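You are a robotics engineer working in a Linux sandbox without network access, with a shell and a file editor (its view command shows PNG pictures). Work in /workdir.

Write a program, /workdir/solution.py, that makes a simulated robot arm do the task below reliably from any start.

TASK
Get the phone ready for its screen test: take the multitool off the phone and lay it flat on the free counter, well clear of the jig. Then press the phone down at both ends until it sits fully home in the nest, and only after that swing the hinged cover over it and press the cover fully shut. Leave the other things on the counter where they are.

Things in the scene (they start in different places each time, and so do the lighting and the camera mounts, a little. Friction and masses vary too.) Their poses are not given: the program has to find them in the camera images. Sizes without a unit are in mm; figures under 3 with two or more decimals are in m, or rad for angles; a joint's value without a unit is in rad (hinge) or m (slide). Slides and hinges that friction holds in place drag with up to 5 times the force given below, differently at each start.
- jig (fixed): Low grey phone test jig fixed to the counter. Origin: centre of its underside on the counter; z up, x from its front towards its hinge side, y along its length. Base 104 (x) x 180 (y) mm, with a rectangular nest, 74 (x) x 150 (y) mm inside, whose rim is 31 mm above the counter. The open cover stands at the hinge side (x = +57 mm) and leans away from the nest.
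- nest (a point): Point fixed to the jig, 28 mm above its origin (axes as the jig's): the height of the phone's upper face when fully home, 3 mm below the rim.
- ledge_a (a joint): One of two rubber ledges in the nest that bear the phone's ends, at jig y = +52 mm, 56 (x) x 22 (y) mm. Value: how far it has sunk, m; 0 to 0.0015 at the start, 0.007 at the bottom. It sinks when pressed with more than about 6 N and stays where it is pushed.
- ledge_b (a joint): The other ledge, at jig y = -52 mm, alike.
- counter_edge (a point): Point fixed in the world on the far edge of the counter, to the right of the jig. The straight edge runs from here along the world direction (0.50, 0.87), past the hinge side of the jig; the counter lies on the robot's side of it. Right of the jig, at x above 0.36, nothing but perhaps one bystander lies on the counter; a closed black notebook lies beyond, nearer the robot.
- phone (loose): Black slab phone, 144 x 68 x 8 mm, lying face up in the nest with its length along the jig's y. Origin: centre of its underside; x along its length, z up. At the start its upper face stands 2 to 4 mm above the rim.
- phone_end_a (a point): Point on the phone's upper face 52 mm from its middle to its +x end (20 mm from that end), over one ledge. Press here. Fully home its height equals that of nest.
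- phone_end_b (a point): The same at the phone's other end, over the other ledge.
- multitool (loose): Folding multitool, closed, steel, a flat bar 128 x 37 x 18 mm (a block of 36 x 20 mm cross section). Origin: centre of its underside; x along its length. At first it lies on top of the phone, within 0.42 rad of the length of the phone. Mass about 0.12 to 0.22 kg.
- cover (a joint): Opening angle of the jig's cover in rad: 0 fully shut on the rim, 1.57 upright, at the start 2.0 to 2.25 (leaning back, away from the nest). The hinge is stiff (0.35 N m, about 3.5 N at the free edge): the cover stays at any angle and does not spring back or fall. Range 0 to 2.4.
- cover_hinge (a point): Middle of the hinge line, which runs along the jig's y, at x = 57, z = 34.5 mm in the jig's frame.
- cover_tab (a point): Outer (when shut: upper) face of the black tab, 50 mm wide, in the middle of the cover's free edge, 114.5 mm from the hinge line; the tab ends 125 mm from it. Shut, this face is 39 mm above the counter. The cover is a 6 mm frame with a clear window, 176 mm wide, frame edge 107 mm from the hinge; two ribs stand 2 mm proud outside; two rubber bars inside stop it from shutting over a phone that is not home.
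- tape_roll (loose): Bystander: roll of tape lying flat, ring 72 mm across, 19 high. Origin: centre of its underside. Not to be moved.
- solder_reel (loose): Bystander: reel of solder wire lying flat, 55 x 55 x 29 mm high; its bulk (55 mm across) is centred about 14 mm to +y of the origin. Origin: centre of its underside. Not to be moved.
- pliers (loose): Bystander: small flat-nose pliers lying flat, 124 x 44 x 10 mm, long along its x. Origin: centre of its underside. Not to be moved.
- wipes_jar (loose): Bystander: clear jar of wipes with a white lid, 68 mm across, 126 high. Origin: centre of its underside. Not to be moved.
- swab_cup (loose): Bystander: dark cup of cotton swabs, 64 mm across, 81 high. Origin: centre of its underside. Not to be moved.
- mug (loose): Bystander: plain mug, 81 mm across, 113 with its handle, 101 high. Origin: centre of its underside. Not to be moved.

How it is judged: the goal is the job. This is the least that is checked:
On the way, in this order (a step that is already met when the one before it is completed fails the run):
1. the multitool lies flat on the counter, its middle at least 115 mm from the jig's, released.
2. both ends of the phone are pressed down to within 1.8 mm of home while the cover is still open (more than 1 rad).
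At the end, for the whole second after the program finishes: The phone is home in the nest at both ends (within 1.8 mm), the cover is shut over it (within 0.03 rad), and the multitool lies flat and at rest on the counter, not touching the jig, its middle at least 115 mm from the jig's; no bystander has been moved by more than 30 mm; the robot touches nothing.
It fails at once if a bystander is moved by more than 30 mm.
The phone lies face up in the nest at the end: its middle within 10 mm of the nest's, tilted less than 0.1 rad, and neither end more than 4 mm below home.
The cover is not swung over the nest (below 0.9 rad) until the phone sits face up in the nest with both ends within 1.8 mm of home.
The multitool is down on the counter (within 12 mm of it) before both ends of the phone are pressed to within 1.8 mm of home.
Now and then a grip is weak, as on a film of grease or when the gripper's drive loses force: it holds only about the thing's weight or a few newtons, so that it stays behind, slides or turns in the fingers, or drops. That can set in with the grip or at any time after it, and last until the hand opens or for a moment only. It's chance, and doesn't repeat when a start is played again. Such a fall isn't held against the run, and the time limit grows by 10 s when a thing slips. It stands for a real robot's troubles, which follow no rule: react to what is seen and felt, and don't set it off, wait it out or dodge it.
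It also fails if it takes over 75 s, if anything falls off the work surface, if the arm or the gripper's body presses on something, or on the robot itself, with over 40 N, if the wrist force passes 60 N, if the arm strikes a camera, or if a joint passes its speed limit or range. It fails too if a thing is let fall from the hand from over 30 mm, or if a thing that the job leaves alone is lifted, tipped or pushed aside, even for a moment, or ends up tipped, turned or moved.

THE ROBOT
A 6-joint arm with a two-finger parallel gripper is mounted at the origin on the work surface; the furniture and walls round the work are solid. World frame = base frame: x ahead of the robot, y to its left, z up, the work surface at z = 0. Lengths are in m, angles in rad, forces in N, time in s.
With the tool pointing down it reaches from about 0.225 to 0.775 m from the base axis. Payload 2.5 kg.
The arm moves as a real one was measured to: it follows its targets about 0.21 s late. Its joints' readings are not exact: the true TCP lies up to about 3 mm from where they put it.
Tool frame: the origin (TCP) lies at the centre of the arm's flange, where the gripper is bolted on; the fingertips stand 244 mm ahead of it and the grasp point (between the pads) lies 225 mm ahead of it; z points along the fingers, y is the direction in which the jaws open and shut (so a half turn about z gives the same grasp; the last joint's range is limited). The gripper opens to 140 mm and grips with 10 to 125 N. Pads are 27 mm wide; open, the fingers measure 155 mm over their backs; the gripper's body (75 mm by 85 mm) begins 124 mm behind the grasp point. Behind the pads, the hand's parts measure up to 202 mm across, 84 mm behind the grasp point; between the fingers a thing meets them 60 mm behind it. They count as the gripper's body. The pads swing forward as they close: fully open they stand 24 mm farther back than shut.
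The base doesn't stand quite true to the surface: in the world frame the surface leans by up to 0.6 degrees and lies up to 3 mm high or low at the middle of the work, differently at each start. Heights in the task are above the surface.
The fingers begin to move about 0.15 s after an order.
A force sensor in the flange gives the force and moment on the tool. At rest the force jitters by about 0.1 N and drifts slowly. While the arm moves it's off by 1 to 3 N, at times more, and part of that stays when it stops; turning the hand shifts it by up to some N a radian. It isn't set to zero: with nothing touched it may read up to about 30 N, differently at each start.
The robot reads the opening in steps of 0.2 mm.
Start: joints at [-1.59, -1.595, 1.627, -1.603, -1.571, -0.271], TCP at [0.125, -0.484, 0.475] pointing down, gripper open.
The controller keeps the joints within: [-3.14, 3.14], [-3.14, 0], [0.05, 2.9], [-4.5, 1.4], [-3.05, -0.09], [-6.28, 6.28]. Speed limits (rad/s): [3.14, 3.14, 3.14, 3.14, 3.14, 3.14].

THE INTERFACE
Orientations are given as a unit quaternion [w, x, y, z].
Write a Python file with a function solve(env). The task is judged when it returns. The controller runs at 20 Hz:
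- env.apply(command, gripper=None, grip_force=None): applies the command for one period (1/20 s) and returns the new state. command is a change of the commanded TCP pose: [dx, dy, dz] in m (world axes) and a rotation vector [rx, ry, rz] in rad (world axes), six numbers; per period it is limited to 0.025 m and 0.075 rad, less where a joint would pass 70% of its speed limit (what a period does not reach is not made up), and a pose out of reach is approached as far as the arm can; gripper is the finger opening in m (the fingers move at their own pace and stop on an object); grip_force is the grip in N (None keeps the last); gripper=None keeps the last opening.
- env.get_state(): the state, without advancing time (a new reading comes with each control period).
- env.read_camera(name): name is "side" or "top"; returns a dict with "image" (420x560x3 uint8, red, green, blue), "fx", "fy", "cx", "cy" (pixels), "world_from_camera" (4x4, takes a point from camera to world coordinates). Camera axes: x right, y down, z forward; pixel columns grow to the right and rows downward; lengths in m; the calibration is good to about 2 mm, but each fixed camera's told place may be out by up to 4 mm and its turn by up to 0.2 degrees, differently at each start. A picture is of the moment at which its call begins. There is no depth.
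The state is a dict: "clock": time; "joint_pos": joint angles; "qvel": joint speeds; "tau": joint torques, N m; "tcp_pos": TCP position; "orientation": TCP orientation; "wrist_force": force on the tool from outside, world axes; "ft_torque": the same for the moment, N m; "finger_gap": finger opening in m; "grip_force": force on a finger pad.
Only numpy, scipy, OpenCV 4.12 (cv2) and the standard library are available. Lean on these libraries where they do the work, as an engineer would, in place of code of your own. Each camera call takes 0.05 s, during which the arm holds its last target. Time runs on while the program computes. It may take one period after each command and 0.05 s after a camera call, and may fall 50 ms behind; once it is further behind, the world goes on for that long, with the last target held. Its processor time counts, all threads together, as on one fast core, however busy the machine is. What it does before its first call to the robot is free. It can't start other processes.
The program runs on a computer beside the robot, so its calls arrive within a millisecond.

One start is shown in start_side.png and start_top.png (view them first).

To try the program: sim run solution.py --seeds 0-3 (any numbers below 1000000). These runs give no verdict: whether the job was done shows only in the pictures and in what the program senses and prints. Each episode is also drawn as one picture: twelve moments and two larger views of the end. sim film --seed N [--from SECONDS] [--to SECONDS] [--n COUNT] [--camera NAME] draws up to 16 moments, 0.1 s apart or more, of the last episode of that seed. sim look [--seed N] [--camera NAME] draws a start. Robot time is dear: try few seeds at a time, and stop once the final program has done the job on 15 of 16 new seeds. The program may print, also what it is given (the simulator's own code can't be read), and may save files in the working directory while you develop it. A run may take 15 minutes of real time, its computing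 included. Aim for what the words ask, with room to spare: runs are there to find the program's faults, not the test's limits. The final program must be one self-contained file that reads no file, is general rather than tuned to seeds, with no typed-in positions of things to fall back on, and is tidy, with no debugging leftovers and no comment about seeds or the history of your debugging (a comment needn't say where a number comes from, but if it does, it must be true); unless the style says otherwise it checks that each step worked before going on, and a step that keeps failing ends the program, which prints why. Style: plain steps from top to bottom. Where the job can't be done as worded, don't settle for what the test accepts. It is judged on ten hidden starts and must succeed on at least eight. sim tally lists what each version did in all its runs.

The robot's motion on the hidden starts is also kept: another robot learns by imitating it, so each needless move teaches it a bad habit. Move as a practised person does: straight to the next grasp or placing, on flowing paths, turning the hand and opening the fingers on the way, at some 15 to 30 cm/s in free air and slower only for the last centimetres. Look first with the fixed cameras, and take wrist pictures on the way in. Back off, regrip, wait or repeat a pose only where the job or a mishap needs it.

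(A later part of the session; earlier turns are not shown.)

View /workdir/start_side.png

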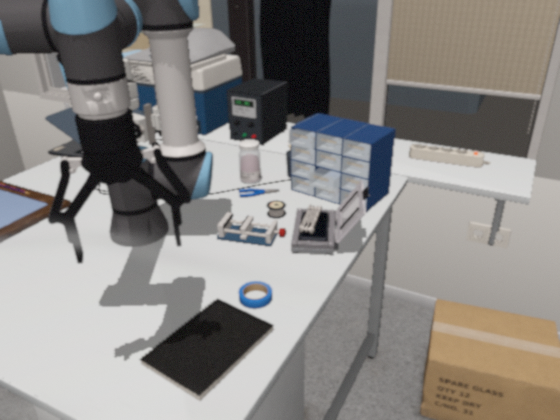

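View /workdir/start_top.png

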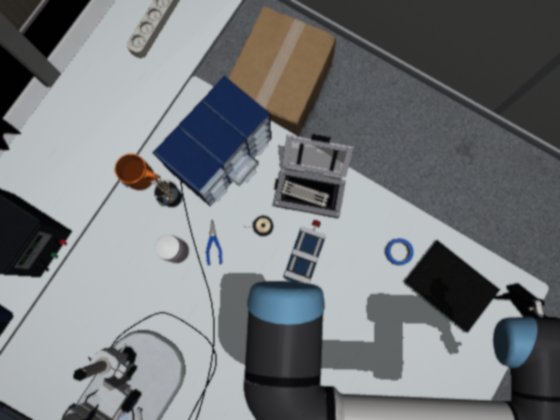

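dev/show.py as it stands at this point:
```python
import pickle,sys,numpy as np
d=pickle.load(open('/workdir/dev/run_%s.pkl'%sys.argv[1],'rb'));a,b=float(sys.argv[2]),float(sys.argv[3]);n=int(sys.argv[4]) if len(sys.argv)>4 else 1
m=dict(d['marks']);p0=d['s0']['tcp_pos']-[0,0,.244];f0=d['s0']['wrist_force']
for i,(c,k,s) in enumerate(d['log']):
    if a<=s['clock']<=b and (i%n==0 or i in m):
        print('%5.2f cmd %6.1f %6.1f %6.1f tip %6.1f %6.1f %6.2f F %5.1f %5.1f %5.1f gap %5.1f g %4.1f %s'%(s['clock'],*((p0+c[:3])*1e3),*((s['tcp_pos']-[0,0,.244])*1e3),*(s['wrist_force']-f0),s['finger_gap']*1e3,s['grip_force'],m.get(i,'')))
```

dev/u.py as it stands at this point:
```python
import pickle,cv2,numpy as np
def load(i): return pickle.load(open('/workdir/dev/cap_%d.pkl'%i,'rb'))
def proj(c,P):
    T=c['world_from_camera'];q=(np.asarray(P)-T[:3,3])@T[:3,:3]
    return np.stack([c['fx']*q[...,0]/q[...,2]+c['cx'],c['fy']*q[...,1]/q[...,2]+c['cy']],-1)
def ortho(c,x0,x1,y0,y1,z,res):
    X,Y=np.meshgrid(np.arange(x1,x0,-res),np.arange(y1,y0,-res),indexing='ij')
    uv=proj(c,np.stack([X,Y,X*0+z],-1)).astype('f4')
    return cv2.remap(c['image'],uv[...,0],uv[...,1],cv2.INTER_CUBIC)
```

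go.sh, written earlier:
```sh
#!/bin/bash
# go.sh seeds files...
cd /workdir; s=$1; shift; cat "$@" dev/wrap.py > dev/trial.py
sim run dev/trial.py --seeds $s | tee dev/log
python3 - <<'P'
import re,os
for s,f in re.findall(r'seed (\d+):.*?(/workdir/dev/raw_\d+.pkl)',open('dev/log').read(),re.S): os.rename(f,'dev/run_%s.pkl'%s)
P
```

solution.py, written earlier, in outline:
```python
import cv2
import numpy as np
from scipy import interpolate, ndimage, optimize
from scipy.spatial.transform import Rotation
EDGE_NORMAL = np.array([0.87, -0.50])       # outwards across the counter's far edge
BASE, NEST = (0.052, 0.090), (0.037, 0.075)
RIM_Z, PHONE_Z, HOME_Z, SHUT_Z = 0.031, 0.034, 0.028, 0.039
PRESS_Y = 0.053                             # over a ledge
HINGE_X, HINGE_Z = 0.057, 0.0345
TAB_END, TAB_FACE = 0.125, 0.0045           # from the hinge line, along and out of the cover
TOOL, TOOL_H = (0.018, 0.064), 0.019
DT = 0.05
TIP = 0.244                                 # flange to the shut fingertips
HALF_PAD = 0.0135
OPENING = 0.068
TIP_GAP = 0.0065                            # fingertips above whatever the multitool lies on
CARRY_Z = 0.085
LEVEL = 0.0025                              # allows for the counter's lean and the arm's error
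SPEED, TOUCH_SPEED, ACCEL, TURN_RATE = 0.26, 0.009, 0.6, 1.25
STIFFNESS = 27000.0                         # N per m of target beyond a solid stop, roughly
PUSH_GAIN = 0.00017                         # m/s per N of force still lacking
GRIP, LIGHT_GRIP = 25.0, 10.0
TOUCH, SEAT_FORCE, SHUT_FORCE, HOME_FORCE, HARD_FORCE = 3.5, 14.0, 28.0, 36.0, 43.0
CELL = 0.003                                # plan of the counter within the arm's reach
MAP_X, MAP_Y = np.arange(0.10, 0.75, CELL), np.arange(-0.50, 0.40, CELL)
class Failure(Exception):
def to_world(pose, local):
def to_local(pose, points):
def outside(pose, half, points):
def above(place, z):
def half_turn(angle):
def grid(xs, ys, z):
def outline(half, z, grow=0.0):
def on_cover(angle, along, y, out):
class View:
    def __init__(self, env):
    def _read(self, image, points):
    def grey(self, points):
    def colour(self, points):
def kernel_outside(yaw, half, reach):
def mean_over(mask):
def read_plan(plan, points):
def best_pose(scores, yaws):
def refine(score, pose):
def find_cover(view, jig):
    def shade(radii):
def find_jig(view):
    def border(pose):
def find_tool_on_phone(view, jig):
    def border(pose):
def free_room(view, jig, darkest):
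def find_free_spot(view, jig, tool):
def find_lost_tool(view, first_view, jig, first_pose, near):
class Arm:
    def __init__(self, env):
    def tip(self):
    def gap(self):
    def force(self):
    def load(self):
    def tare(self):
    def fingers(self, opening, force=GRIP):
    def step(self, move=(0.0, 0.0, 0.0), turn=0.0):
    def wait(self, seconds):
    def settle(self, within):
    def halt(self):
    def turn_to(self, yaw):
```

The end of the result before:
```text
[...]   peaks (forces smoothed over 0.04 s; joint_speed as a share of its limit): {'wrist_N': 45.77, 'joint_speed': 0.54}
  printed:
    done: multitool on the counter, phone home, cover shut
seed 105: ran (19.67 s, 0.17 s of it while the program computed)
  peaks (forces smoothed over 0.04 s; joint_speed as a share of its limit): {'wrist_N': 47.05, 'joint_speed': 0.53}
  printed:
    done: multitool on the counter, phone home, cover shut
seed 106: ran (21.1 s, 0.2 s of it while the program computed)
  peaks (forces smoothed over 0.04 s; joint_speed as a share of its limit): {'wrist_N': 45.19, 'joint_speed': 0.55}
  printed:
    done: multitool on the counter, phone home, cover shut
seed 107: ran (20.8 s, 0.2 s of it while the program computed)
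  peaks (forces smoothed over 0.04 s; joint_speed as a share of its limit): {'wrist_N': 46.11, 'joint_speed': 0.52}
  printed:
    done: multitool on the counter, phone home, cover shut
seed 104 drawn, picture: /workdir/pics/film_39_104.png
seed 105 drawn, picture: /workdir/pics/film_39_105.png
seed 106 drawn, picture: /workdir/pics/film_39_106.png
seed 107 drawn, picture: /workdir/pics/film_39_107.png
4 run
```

```bash
cd /workdir; cat > dev/ends.py <<'E'
import sys,glob,cv2,numpy as np
A=[]
for k in range(int(sys.argv[1]),int(sys.argv[2])+1):
    im=cv2.imread(sorted(glob.glob('/workdir/pics/film_*_%d.png'%k))[-1]);a=cv2.resize(im[860:1050,790:1020],None,fx=2.1,fy=2.1,interpolation=cv2.INTER_CUBIC);cv2.putText(a,str(k),(5,25),0,.8,(0,0,255),2);A.append(a)
cv2.imwrite('/workdir/dev/o.png',np.vstack([np.hstack(A[i:i+4]) for i in range(0,len(A),4)]))
E
python3 dev/ends.py 100 107; sim tally | tail -3
```

View /workdir/dev/o.png

```text
version 13, dev/trial.py: 1 runs, on seeds 11; peak wrist force 46 N, highest fall 0 mm, largest shift of a thing to be left alone 0 mm
version 14, dev/trial.py: 3 runs, on seeds 12-14; peak wrist force 47 N, highest fall 0 mm, largest shift of a thing to be left alone 0 mm
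version 15, solution.py as it stands: 8 runs, on seeds 100-107; peak wrist force 48 N, highest fall 0 mm, largest shift of a thing to be left alone 0 mm
```

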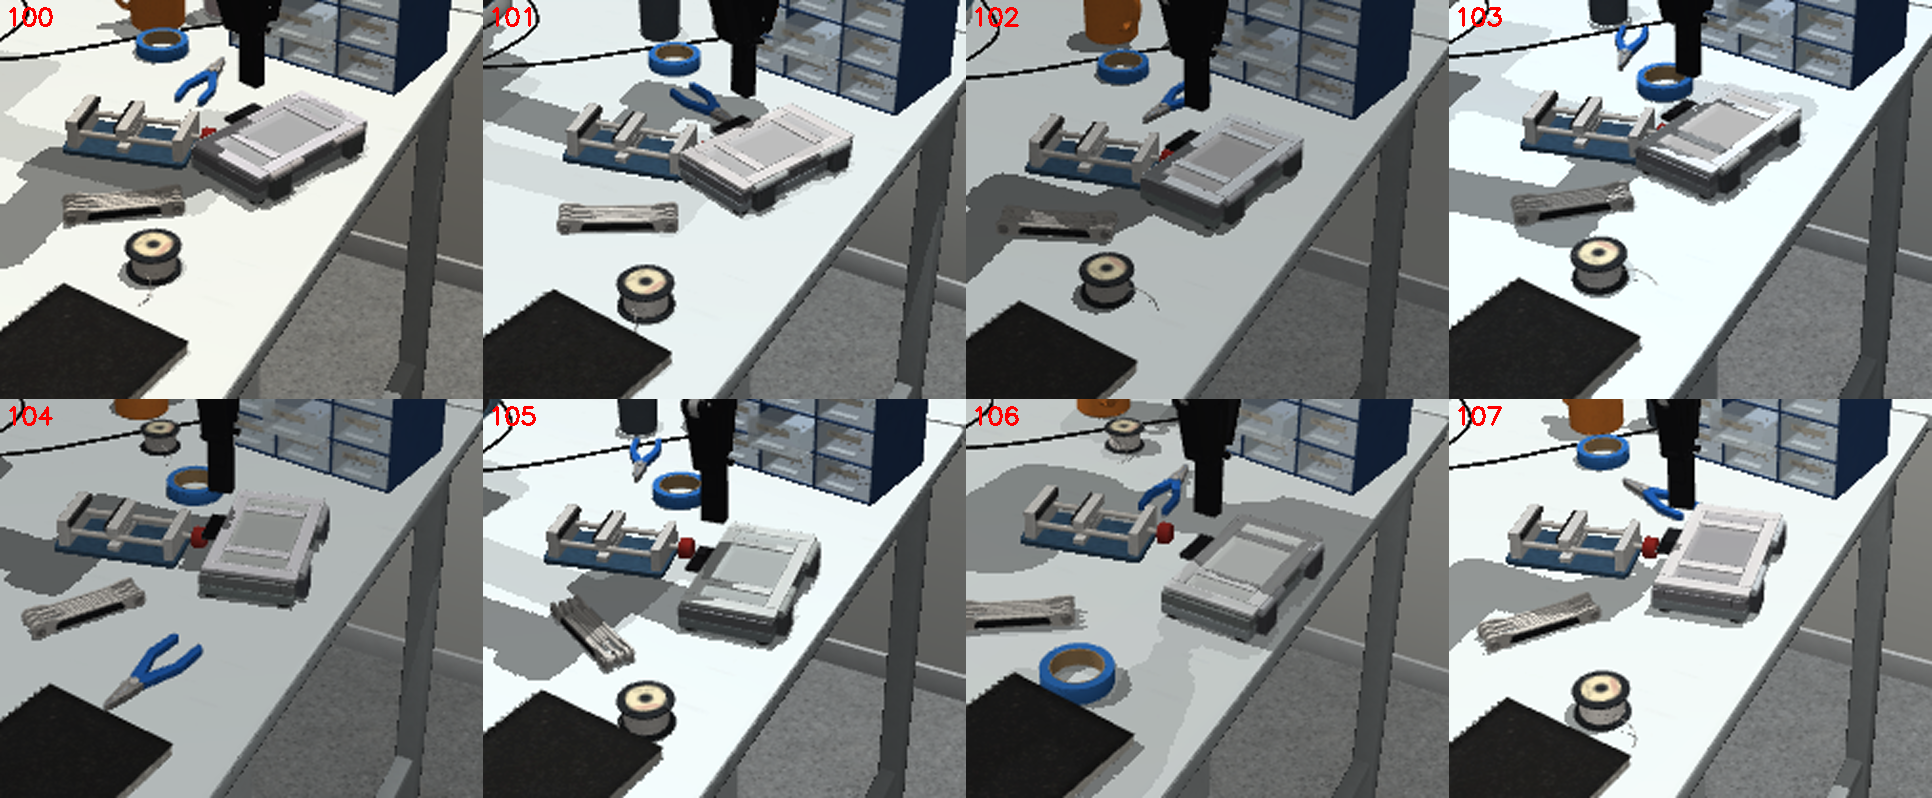

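```bash
cd /workdir; (sim run solution.py --seeds 108-111; sim run solution.py --seeds 112-115) | grep -v drawn; python3 dev/ends.py 108 115; sim tally | tail -12
```

View /workdir/dev/o.png

```text
seed 108: ran (20.97 s, 0.22 s of it while the program computed)
  peaks (forces smoothed over 0.04 s; joint_speed as a share of its limit): {'wrist_N': 44.15, 'joint_speed': 0.5}
  printed:
    done: multitool on the counter, phone home, cover shut
seed 109: ran (20.79 s, 0.19 s of it while the program computed)
  peaks (forces smoothed over 0.04 s; joint_speed as a share of its limit): {'wrist_N': 45.99, 'joint_speed': 0.54}
  printed:
    done: multitool on the counter, phone home, cover shut
seed 110: ran (20.99 s, 0.19 s of it while the program computed)
  peaks (forces smoothed over 0.04 s; joint_speed as a share of its limit): {'wrist_N': 48.3, 'joint_speed': 0.52}
  printed:
    done: multitool on the counter, phone home, cover shut
seed 111: ran (22.48 s, 0.18 s of it while the program computed)
  peaks (forces smoothed over 0.04 s; joint_speed as a share of its limit): {'wrist_N': 52.38, 'joint_speed': 0.33}
  printed:
    done: multitool on the counter, phone home, cover shut
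4 run
seed 112: ran (20.96 s, 0.21 s of it while the program computed)
  peaks (forces smoothed over 0.04 s; joint_speed as a share of its limit): {'wrist_N': 47.92, 'joint_speed': 0.49}
  printed:
    done: multitool on the counter, phone home, cover shut
seed 113: ran (29.92 s, 0.42 s of it while the program computed)
  peaks (forces smoothed over 0.04 s; joint_speed as a share of its limit): {'wrist_N': 45.95, 'joint_speed': 0.49}
  printed:
    the multitool has slipped or was missed: looking for it
    done: multitool on the counter, phone home, cover shut
seed 114: ran (21.34 s, 0.19 s of it while the program computed)
  peaks (forces smoothed over 0.04 s; joint_speed as a share of its limit): {'wrist_N': 46.4, 'joint_speed': 0.53}
  printed:
    done: multitool on the counter, phone home, cover shut
seed 115: ran (20.95 s, 0.2 s of it while the program computed)
  peaks (forces smoothed over 0.04 s; joint_speed as a share of its limit): {'wrist_N': 47.54, 'joint_speed': 0.53}
  printed:
    done: multitool on the counter, phone home, cover shut
4 run
version 4, dev/trial.py: 2 runs, on seeds 1-2; peak wrist force 49 N, highest fall 0 mm, largest shift of a thing to be left alone 0 mm
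version 5, dev/trial.py: 1 runs, on seeds 3; peak wrist force 46 N, highest fall 13 mm, largest shift of a thing to be left alone 0 mm
version 6, dev/trial.py: 2 runs, on seeds 5-6; peak wrist force 61 N, highest fall 18 mm, largest shift of a thing to be left alone 0 mm
version 7, dev/trial.py: 1 runs, on seeds 8; peak wrist force 47 N, highest fall 20 mm, largest shift of a thing to be left alone 0 mm
version 8, dev/trial.py: 2 runs, on seeds 5-6; peak wrist force 46 N, highest fall 18 mm, largest shift of a thing to be left alone 0 mm
version 9, dev/trial.py: 1 runs, on seeds 7; peak wrist force 61 N, highest fall 14 mm, largest shift of a thing to be left alone 0 mm
version 10, dev/trial.py: 1 runs, on seeds 9; peak wrist force 47 N, highest fall 15 mm, largest shift of a thing to be left alone 0 mm
version 11, dev/trial.py: 1 runs, on seeds 7; peak wrist force 45 N, highest fall 18 mm, largest shift of a thing to be left alone 0 mm
version 12, dev/trial.py: 1 runs, on seeds 10; peak wrist force 46 N, highest fall 18 mm, largest shift of a thing to be left alone 0 mm
version 13, dev/trial.py: 1 runs, on seeds 11; peak wrist force 46 N, highest fall 0 mm, largest shift of a thing to be left alone 0 mm
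version 14, dev/trial.py: 3 runs, on seeds 12-14; peak wrist force 47 N, highest fall 0 mm, largest shift of a thing to be left alone 0 mm
version 15, solution.py as it stands: 16 runs, on seeds 100-115; peak wrist force 52 N, highest fall 0 mm, largest shift of a thing to be left alone 0 mm
```

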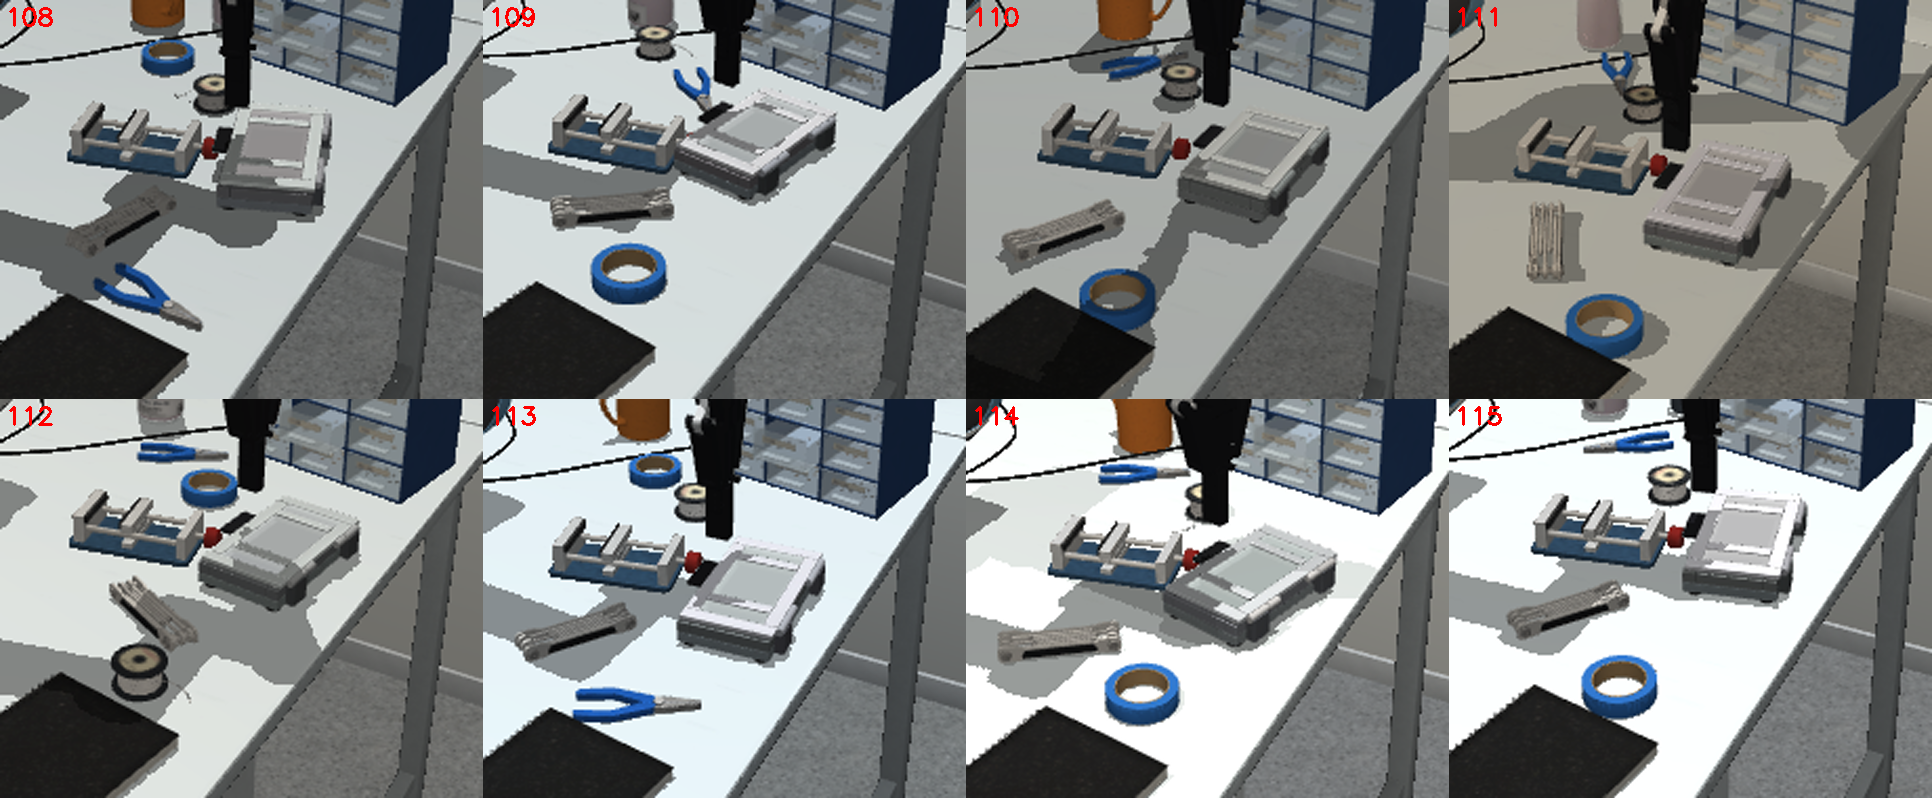

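```bash
cd /workdir; sim film --seed 111 --from 6 --to 17 --n 16 --camera side; sim film --seed 113 --from 3.3 --to 5.5 --n 8 --camera side; cp pics/part_*_111.png dev/a.png; cp pics/part_*_113.png dev/b.png
```

View /workdir/dev/a.png

View /workdir/dev/b.png

```text
picture: /workdir/pics/part_2_111.png
picture: /workdir/pics/part_3_113.png
```

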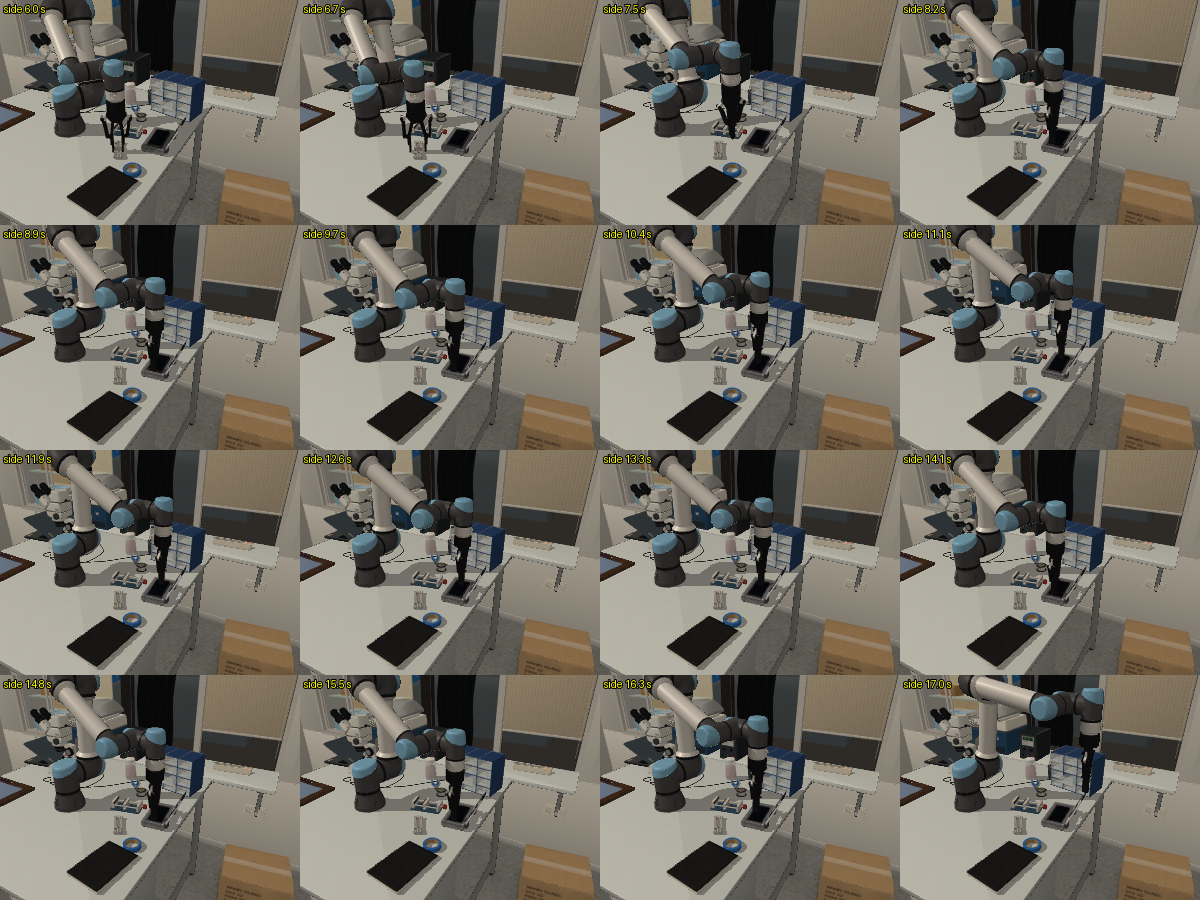

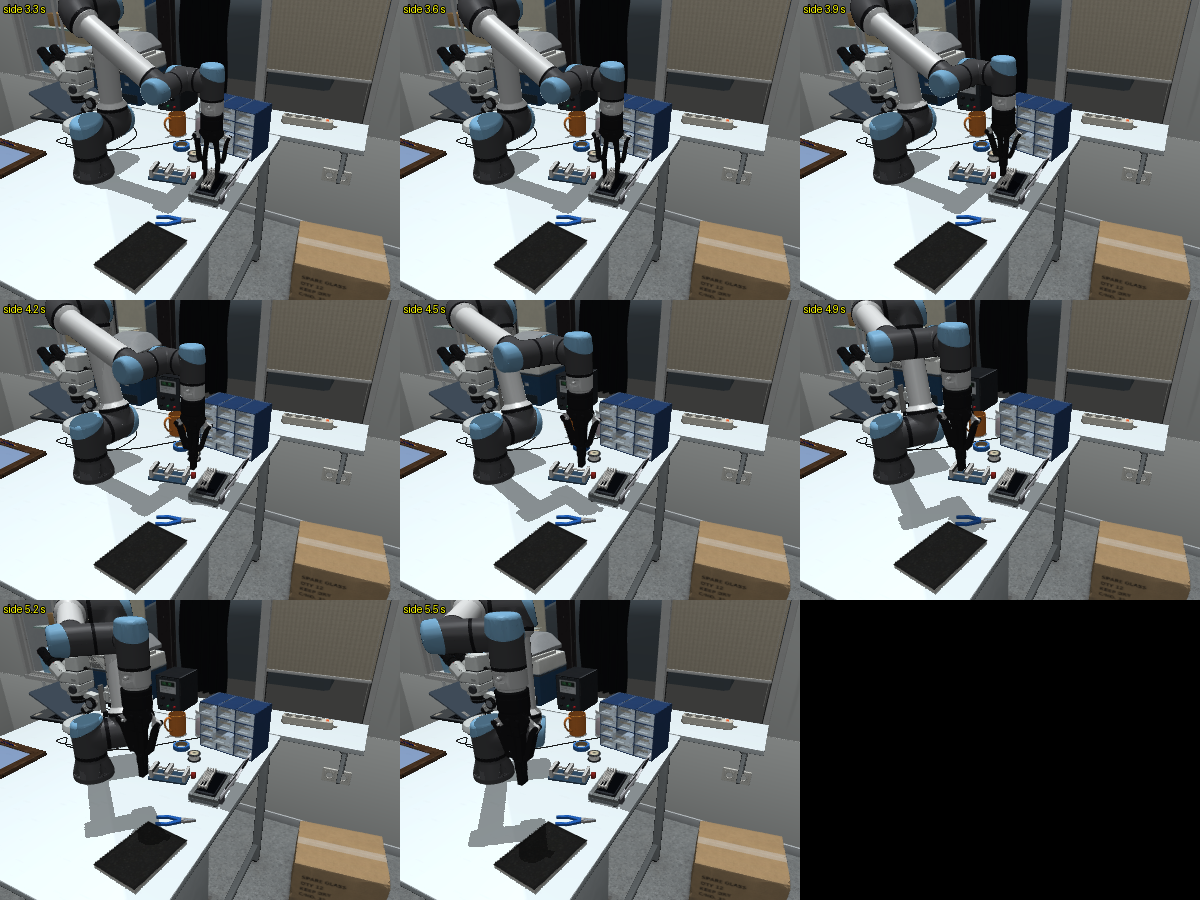

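```bash
cd /workdir; dev/go.sh 111 solution.py | grep -v raw_; python3 dev/show.py 111 8.6 22 3; cd dev; python3 - <<'E'
import sys;sys.path[:0]=['/workdir']
from solution import *
from u import ortho
import pickle
class E:
    def __init__(s,c): s.c=c
    def read_camera(s,n): return s.c
c=pickle.load(open('run_111.pkl','rb'))['pics'][0][2];J,_=find_jig(View(E(c)));o=ortho(c,.3,.65,-.32,.03,.031,.0005)[...,::-1].copy()
for q in to_world(J,outline(NEST,0)): cv2.circle(o,(int((.03-q[1])/.0005),int((.65-q[0])/.0005)),1,(0,0,255))
cv2.imwrite('o.png',o)
E
```

View /workdir/dev/o.png

```text
seed 111: ran (20.12 s, 0.17 s of it while the program computed)
  peaks (forces smoothed over 0.04 s; joint_speed as a share of its limit): {'wrist_N': 47.98, 'joint_speed': 0.33}
  printed:
    0.0 find_jig (array([ 0.432 , -0.155 , -0.3936]), np.float64(2.0100000000000002))
    0.0 find_tool_on_phone [ 0.4243 -0.1526 -0.2441]
    0.0 find_free_spot [ 0.256  -0.2     0.0559]
    3.2 grasp_on_phone True
    6.6 lay_down True
    9.8 press_end 0.033559010568139924
    13.1 press_end 0.031092099123036065
    18.2 shut_cover None
    done: multitool on the counter, phone home, cover shut
seed 111 drawn, picture: /workdir/pics/film_48_111.png
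1 run
 8.67 cmd  411.7 -204.0   37.9 tip  411.5 -204.0  40.04 F  -1.3   2.0   0.2 gap   0.0 g  0.0 
 8.82 cmd  411.7 -204.0   36.6 tip  411.7 -204.0  38.49 F  -1.2   1.6   0.5 gap   0.0 g  0.0 
 8.97 cmd  411.7 -204.0   35.2 tip  411.7 -203.9  37.17 F  -3.9   3.7  10.6 gap   0.0 g  4.8 
 9.12 cmd  411.7 -204.0   35.2 tip  411.7 -204.0  36.41 F  -4.6   4.1  11.0 gap   0.0 g  4.9 
 9.27 cmd  411.7 -204.0   34.3 tip  411.7 -203.9  35.75 F  -5.3   4.0  10.9 gap   0.0 g  5.0 
 9.42 cmd  411.7 -204.0   33.3 tip  411.7 -203.9  34.96 F  -4.4   3.8  10.8 gap  -0.0 g  5.1 
 9.57 cmd  411.7 -204.0   32.3 tip  411.7 -204.0  34.03 F  -4.9   3.4  10.9 gap  -0.0 g  5.2 
 9.72 cmd  411.7 -204.0   31.6 tip  411.7 -204.0  33.69 F -13.4  10.1  34.2 gap  -0.0 g 16.7 
 9.87 cmd  411.7 -203.8   33.5 tip  411.6 -203.9  33.55 F -17.4  13.6  46.1 gap  -0.0 g 22.5 press_end
10.02 cmd  415.5 -194.8   41.3 tip  411.9 -203.2  34.24 F  -1.5   1.9  -0.1 gap  -0.0 g  0.0 
10.17 cmd  425.0 -171.9   47.0 tip  415.0 -196.1  39.07 F  -1.8   1.2   0.9 gap  -0.0 g  0.0 
10.32 cmd  438.2 -140.1   49.3 tip  423.0 -177.7  44.62 F  -1.5   1.4   0.6 gap  -0.0 g  0.0 
10.47 cmd  447.6 -117.4   48.7 tip  434.3 -151.0  47.92 F  -1.1   2.2   0.3 gap  -0.0 g  0.0 
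10.62 cmd  452.0 -106.7   46.4 tip  444.0 -127.3  48.39 F  -0.9   2.8   0.4 gap  -0.0 g  0.0 
10.77 cmd  452.3 -106.1   44.7 tip  449.6 -113.0  46.95 F  -0.7   1.9  -0.2 gap  -0.0 g  0.0 
10.92 cmd  452.3 -106.1   43.3 tip  451.6 -107.9  45.27 F  -1.3   1.9   0.2 gap  -0.0 g  0.0 
11.07 cmd  452.3 -106.1   42.0 tip  452.2 -106.5  43.84 F  -1.3   1.4   0.1 gap  -0.0 g  0.0 
11.22 cmd  452.3 -106.1   40.6 tip  452.3 -106.2  42.44 F  -1.2   1.9   0.5 gap  -0.0 g  0.0 
11.37 cmd  452.3 -106.1   39.3 tip  452.3 -106.1  41.10 F  -1.3   1.6   0.6 gap  -0.0 g  0.0 
11.52 cmd  452.3 -106.1   37.9 tip  452.3 -106.1  39.73 F  -1.1   1.3   0.6 gap  -0.0 g  0.0 
11.67 cmd  452.3 -106.1   36.6 tip  452.3 -106.1  38.39 F  -1.4   1.4   0.8 gap  -0.0 g  0.0 
11.82 cmd  452.3 -106.1   35.2 tip  452.3 -106.1  37.03 F  -1.2   1.7   0.9 gap  -0.0 g  0.2 
11.97 cmd  452.3 -106.1   35.1 tip  452.3 -106.0  36.17 F  -5.0   3.9  11.4 gap   0.0 g  5.4 
12.12 cmd  452.3 -106.1   34.2 tip  452.4 -106.0  35.62 F  -5.4   4.5  11.7 gap   0.0 g  5.5 
12.27 cmd  452.3 -106.1   33.2 tip  452.3 -106.0  34.83 F  -5.5   5.1  11.8 gap   0.0 g  5.6 
12.42 cmd  452.3 -106.1   32.3 tip  452.3 -105.9  33.99 F  -5.4   5.4  12.3 gap   0.0 g  5.9 
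12.57 cmd  452.3 -106.1   31.4 tip  452.4 -105.9  33.14 F  -6.6   5.9  15.6 gap  -0.0 g  7.4 
12.72 cmd  452.3 -106.1   30.6 tip  452.4 -105.9  32.36 F  -6.6   6.8  16.2 gap  -0.0 g  7.8 
12.87 cmd  452.3 -106.1   29.8 tip  452.4 -105.9  31.49 F  -6.6   6.7  16.8 gap  -0.0 g  8.0 
13.02 cmd  452.3 -106.1   29.1 tip  452.4 -105.9  31.13 F -13.5  10.3  34.7 gap  -0.0 g 16.9 
13.12 cmd  452.3 -106.1   30.6 tip  452.3 -105.8  30.92 F -15.2  11.0  37.8 gap  -0.0 g 18.6 shut_cover
13.17 cmd  452.3 -106.1   32.7 tip  452.3 -105.8  30.86 F -13.9  10.3  34.9 gap  -0.0 g 17.1 
13.32 cmd  452.8 -106.7   48.6 tip  452.3 -106.1  32.93 F  -0.9   1.8  -0.7 gap  -0.0 g  0.0 
13.47 cmd  455.3 -110.1   77.2 tip  452.9 -106.8  45.12 F  -0.8   2.2  -1.1 gap  -0.0 g  0.0 
13.62 cmd  462.9 -119.5  112.9 tip  455.5 -109.9  69.06 F  -1.1   2.5  -1.1 gap  -0.0 g  0.0 
13.77 cmd  476.5 -134.7  145.0 tip  462.1 -117.7 100.76 F  -1.7   2.1  -1.4 gap  -0.0 g  0.0 
13.92 cmd  496.8 -154.6  170.1 tip  473.8 -130.8 132.68 F  -2.1   2.0   0.5 gap  -0.0 g  0.0 
14.07 cmd  523.4 -176.8  185.4 tip  491.6 -148.5 159.73 F  -2.6   2.6   0.3 gap  -0.0 g  0.0 
14.22 cmd  553.1 -199.3  183.3 tip  515.5 -169.3 178.10 F  -2.1   2.4   1.2 gap  -0.0 g  0.0 
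14.37 cmd  568.9 -211.0  157.5 tip  542.4 -190.6 180.72 F  -1.2   1.9   1.5 gap  -0.0 g  0.0 
14.52 cmd  570.6 -212.5  136.8 tip  561.0 -205.0 164.14 F  -0.6   1.1   0.2 gap  -0.0 g  0.0 
14.67 cmd  566.2 -210.8  130.1 tip  568.0 -210.5 144.76 F  -0.9   1.6   0.2 gap  -0.0 g  0.0 
14.82 cmd  549.4 -203.8  131.9 tip  566.1 -210.5 134.20 F   0.6   1.3   0.3 gap  -0.0 g  0.0 
14.97 cmd  530.7 -196.0  141.2 tip  553.9 -205.6 133.15 F  -0.4   1.6  -0.6 gap  -0.0 g  0.0 
15.12 cmd  511.2 -187.9  148.4 tip  537.1 -198.7 139.77 F   5.8   1.5   4.6 gap  -0.0 g  3.2 
15.27 cmd  490.8 -179.5  150.6 tip  518.2 -190.7 146.07 F   3.6   1.4  -3.6 gap   0.0 g  1.9 
15.42 cmd  470.5 -171.0  147.0 tip  498.2 -182.6 149.15 F   3.3   1.4  -4.0 gap   0.0 g  2.3 
15.57 cmd  451.3 -163.0  139.2 tip  478.1 -174.2 147.64 F   3.9   1.0  -2.4 gap   0.0 g  2.3 
15.72 cmd  433.8 -155.8  127.4 tip  458.7 -166.1 141.58 F   5.0   2.2   0.8 gap  -0.0 g  2.2 
15.87 cmd  418.9 -149.6  112.1 tip  440.8 -158.6 131.41 F   3.7   3.7   3.5 gap  -0.0 g  2.2 
16.02 cmd  407.0 -144.7   93.8 tip  425.1 -152.1 117.38 F   1.4   5.6   5.7 gap  -0.0 g  2.2 
16.17 cmd  398.8 -141.2   73.4 tip  412.3 -146.8 100.17 F  -1.0   5.4   6.4 gap  -0.0 g  2.2 
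16.32 cmd  394.7 -139.5   54.2 tip  402.9 -142.9  80.48 F  -2.7   4.5   6.5 gap  -0.0 g  2.2 
16.47 cmd  393.8 -139.2   46.7 tip  397.3 -140.6  62.01 F  -1.4   3.3   3.8 gap  -0.0 g  1.9 
16.62 cmd  393.8 -139.2   46.7 tip  395.0 -139.6  51.79 F   2.3   2.5   3.2 gap  -0.0 g  1.8 
16.77 cmd  393.8 -139.2   46.7 tip  394.4 -139.3  48.37 F   2.9   1.7   3.7 gap  -0.0 g  1.8 
16.92 cmd  393.8 -139.2   46.7 tip  394.2 -139.3  47.64 F   2.5   1.2   4.1 gap  -0.0 g  1.9 
17.07 cmd  393.8 -139.2   45.8 tip  394.1 -139.3  47.29 F   2.8   1.6   4.2 gap  -0.0 g  1.9 
17.22 cmd  393.8 -139.2   44.9 tip  394.1 -139.2  46.54 F   2.8   1.6   4.2 gap  -0.0 g  1.9 
17.37 cmd  393.8 -139.2   44.0 tip  394.1 -139.2  45.64 F   2.5   1.7   4.3 gap  -0.0 g  1.9 
17.52 cmd  393.8 -139.2   43.1 tip  394.1 -139.2  44.71 F   1.7   1.8   4.0 gap  -0.0 g  1.9 
17.67 cmd  393.8 -139.2   42.2 tip  394.1 -139.2  43.81 F   1.8   2.3   4.5 gap  -0.0 g  1.9 
17.82 cmd  393.8 -139.2   41.3 tip  394.0 -139.2  42.88 F   1.4   2.2   4.4 gap  -0.0 g  1.9 
17.97 cmd  393.8 -139.2   40.4 tip  394.0 -139.2  41.95 F   0.8   1.9   4.5 gap  -0.0 g  2.0 
18.12 cmd  393.8 -139.2   39.6 tip  394.0 -139.2  41.46 F  -6.4   7.1  25.5 gap   0.0 g 12.5 
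18.27 cmd  393.8 -139.2   42.8 tip  394.0 -139.1  41.38 F -11.4  10.5  37.3 gap   0.0 g 18.4 
18.42 cmd  393.8 -139.2   57.4 tip  393.8 -139.1  43.01 F  -1.1   1.9  -0.7 gap   0.0 g  0.0 
18.57 cmd  393.8 -139.2   78.2 tip  394.0 -139.3  54.06 F  -0.6   2.4  -0.1 gap   0.0 g  0.0 
18.72 cmd  393.8 -139.2   88.6 tip  394.1 -139.3  70.98 F  -0.9   1.8  -0.2 gap   0.0 g  0.0
```

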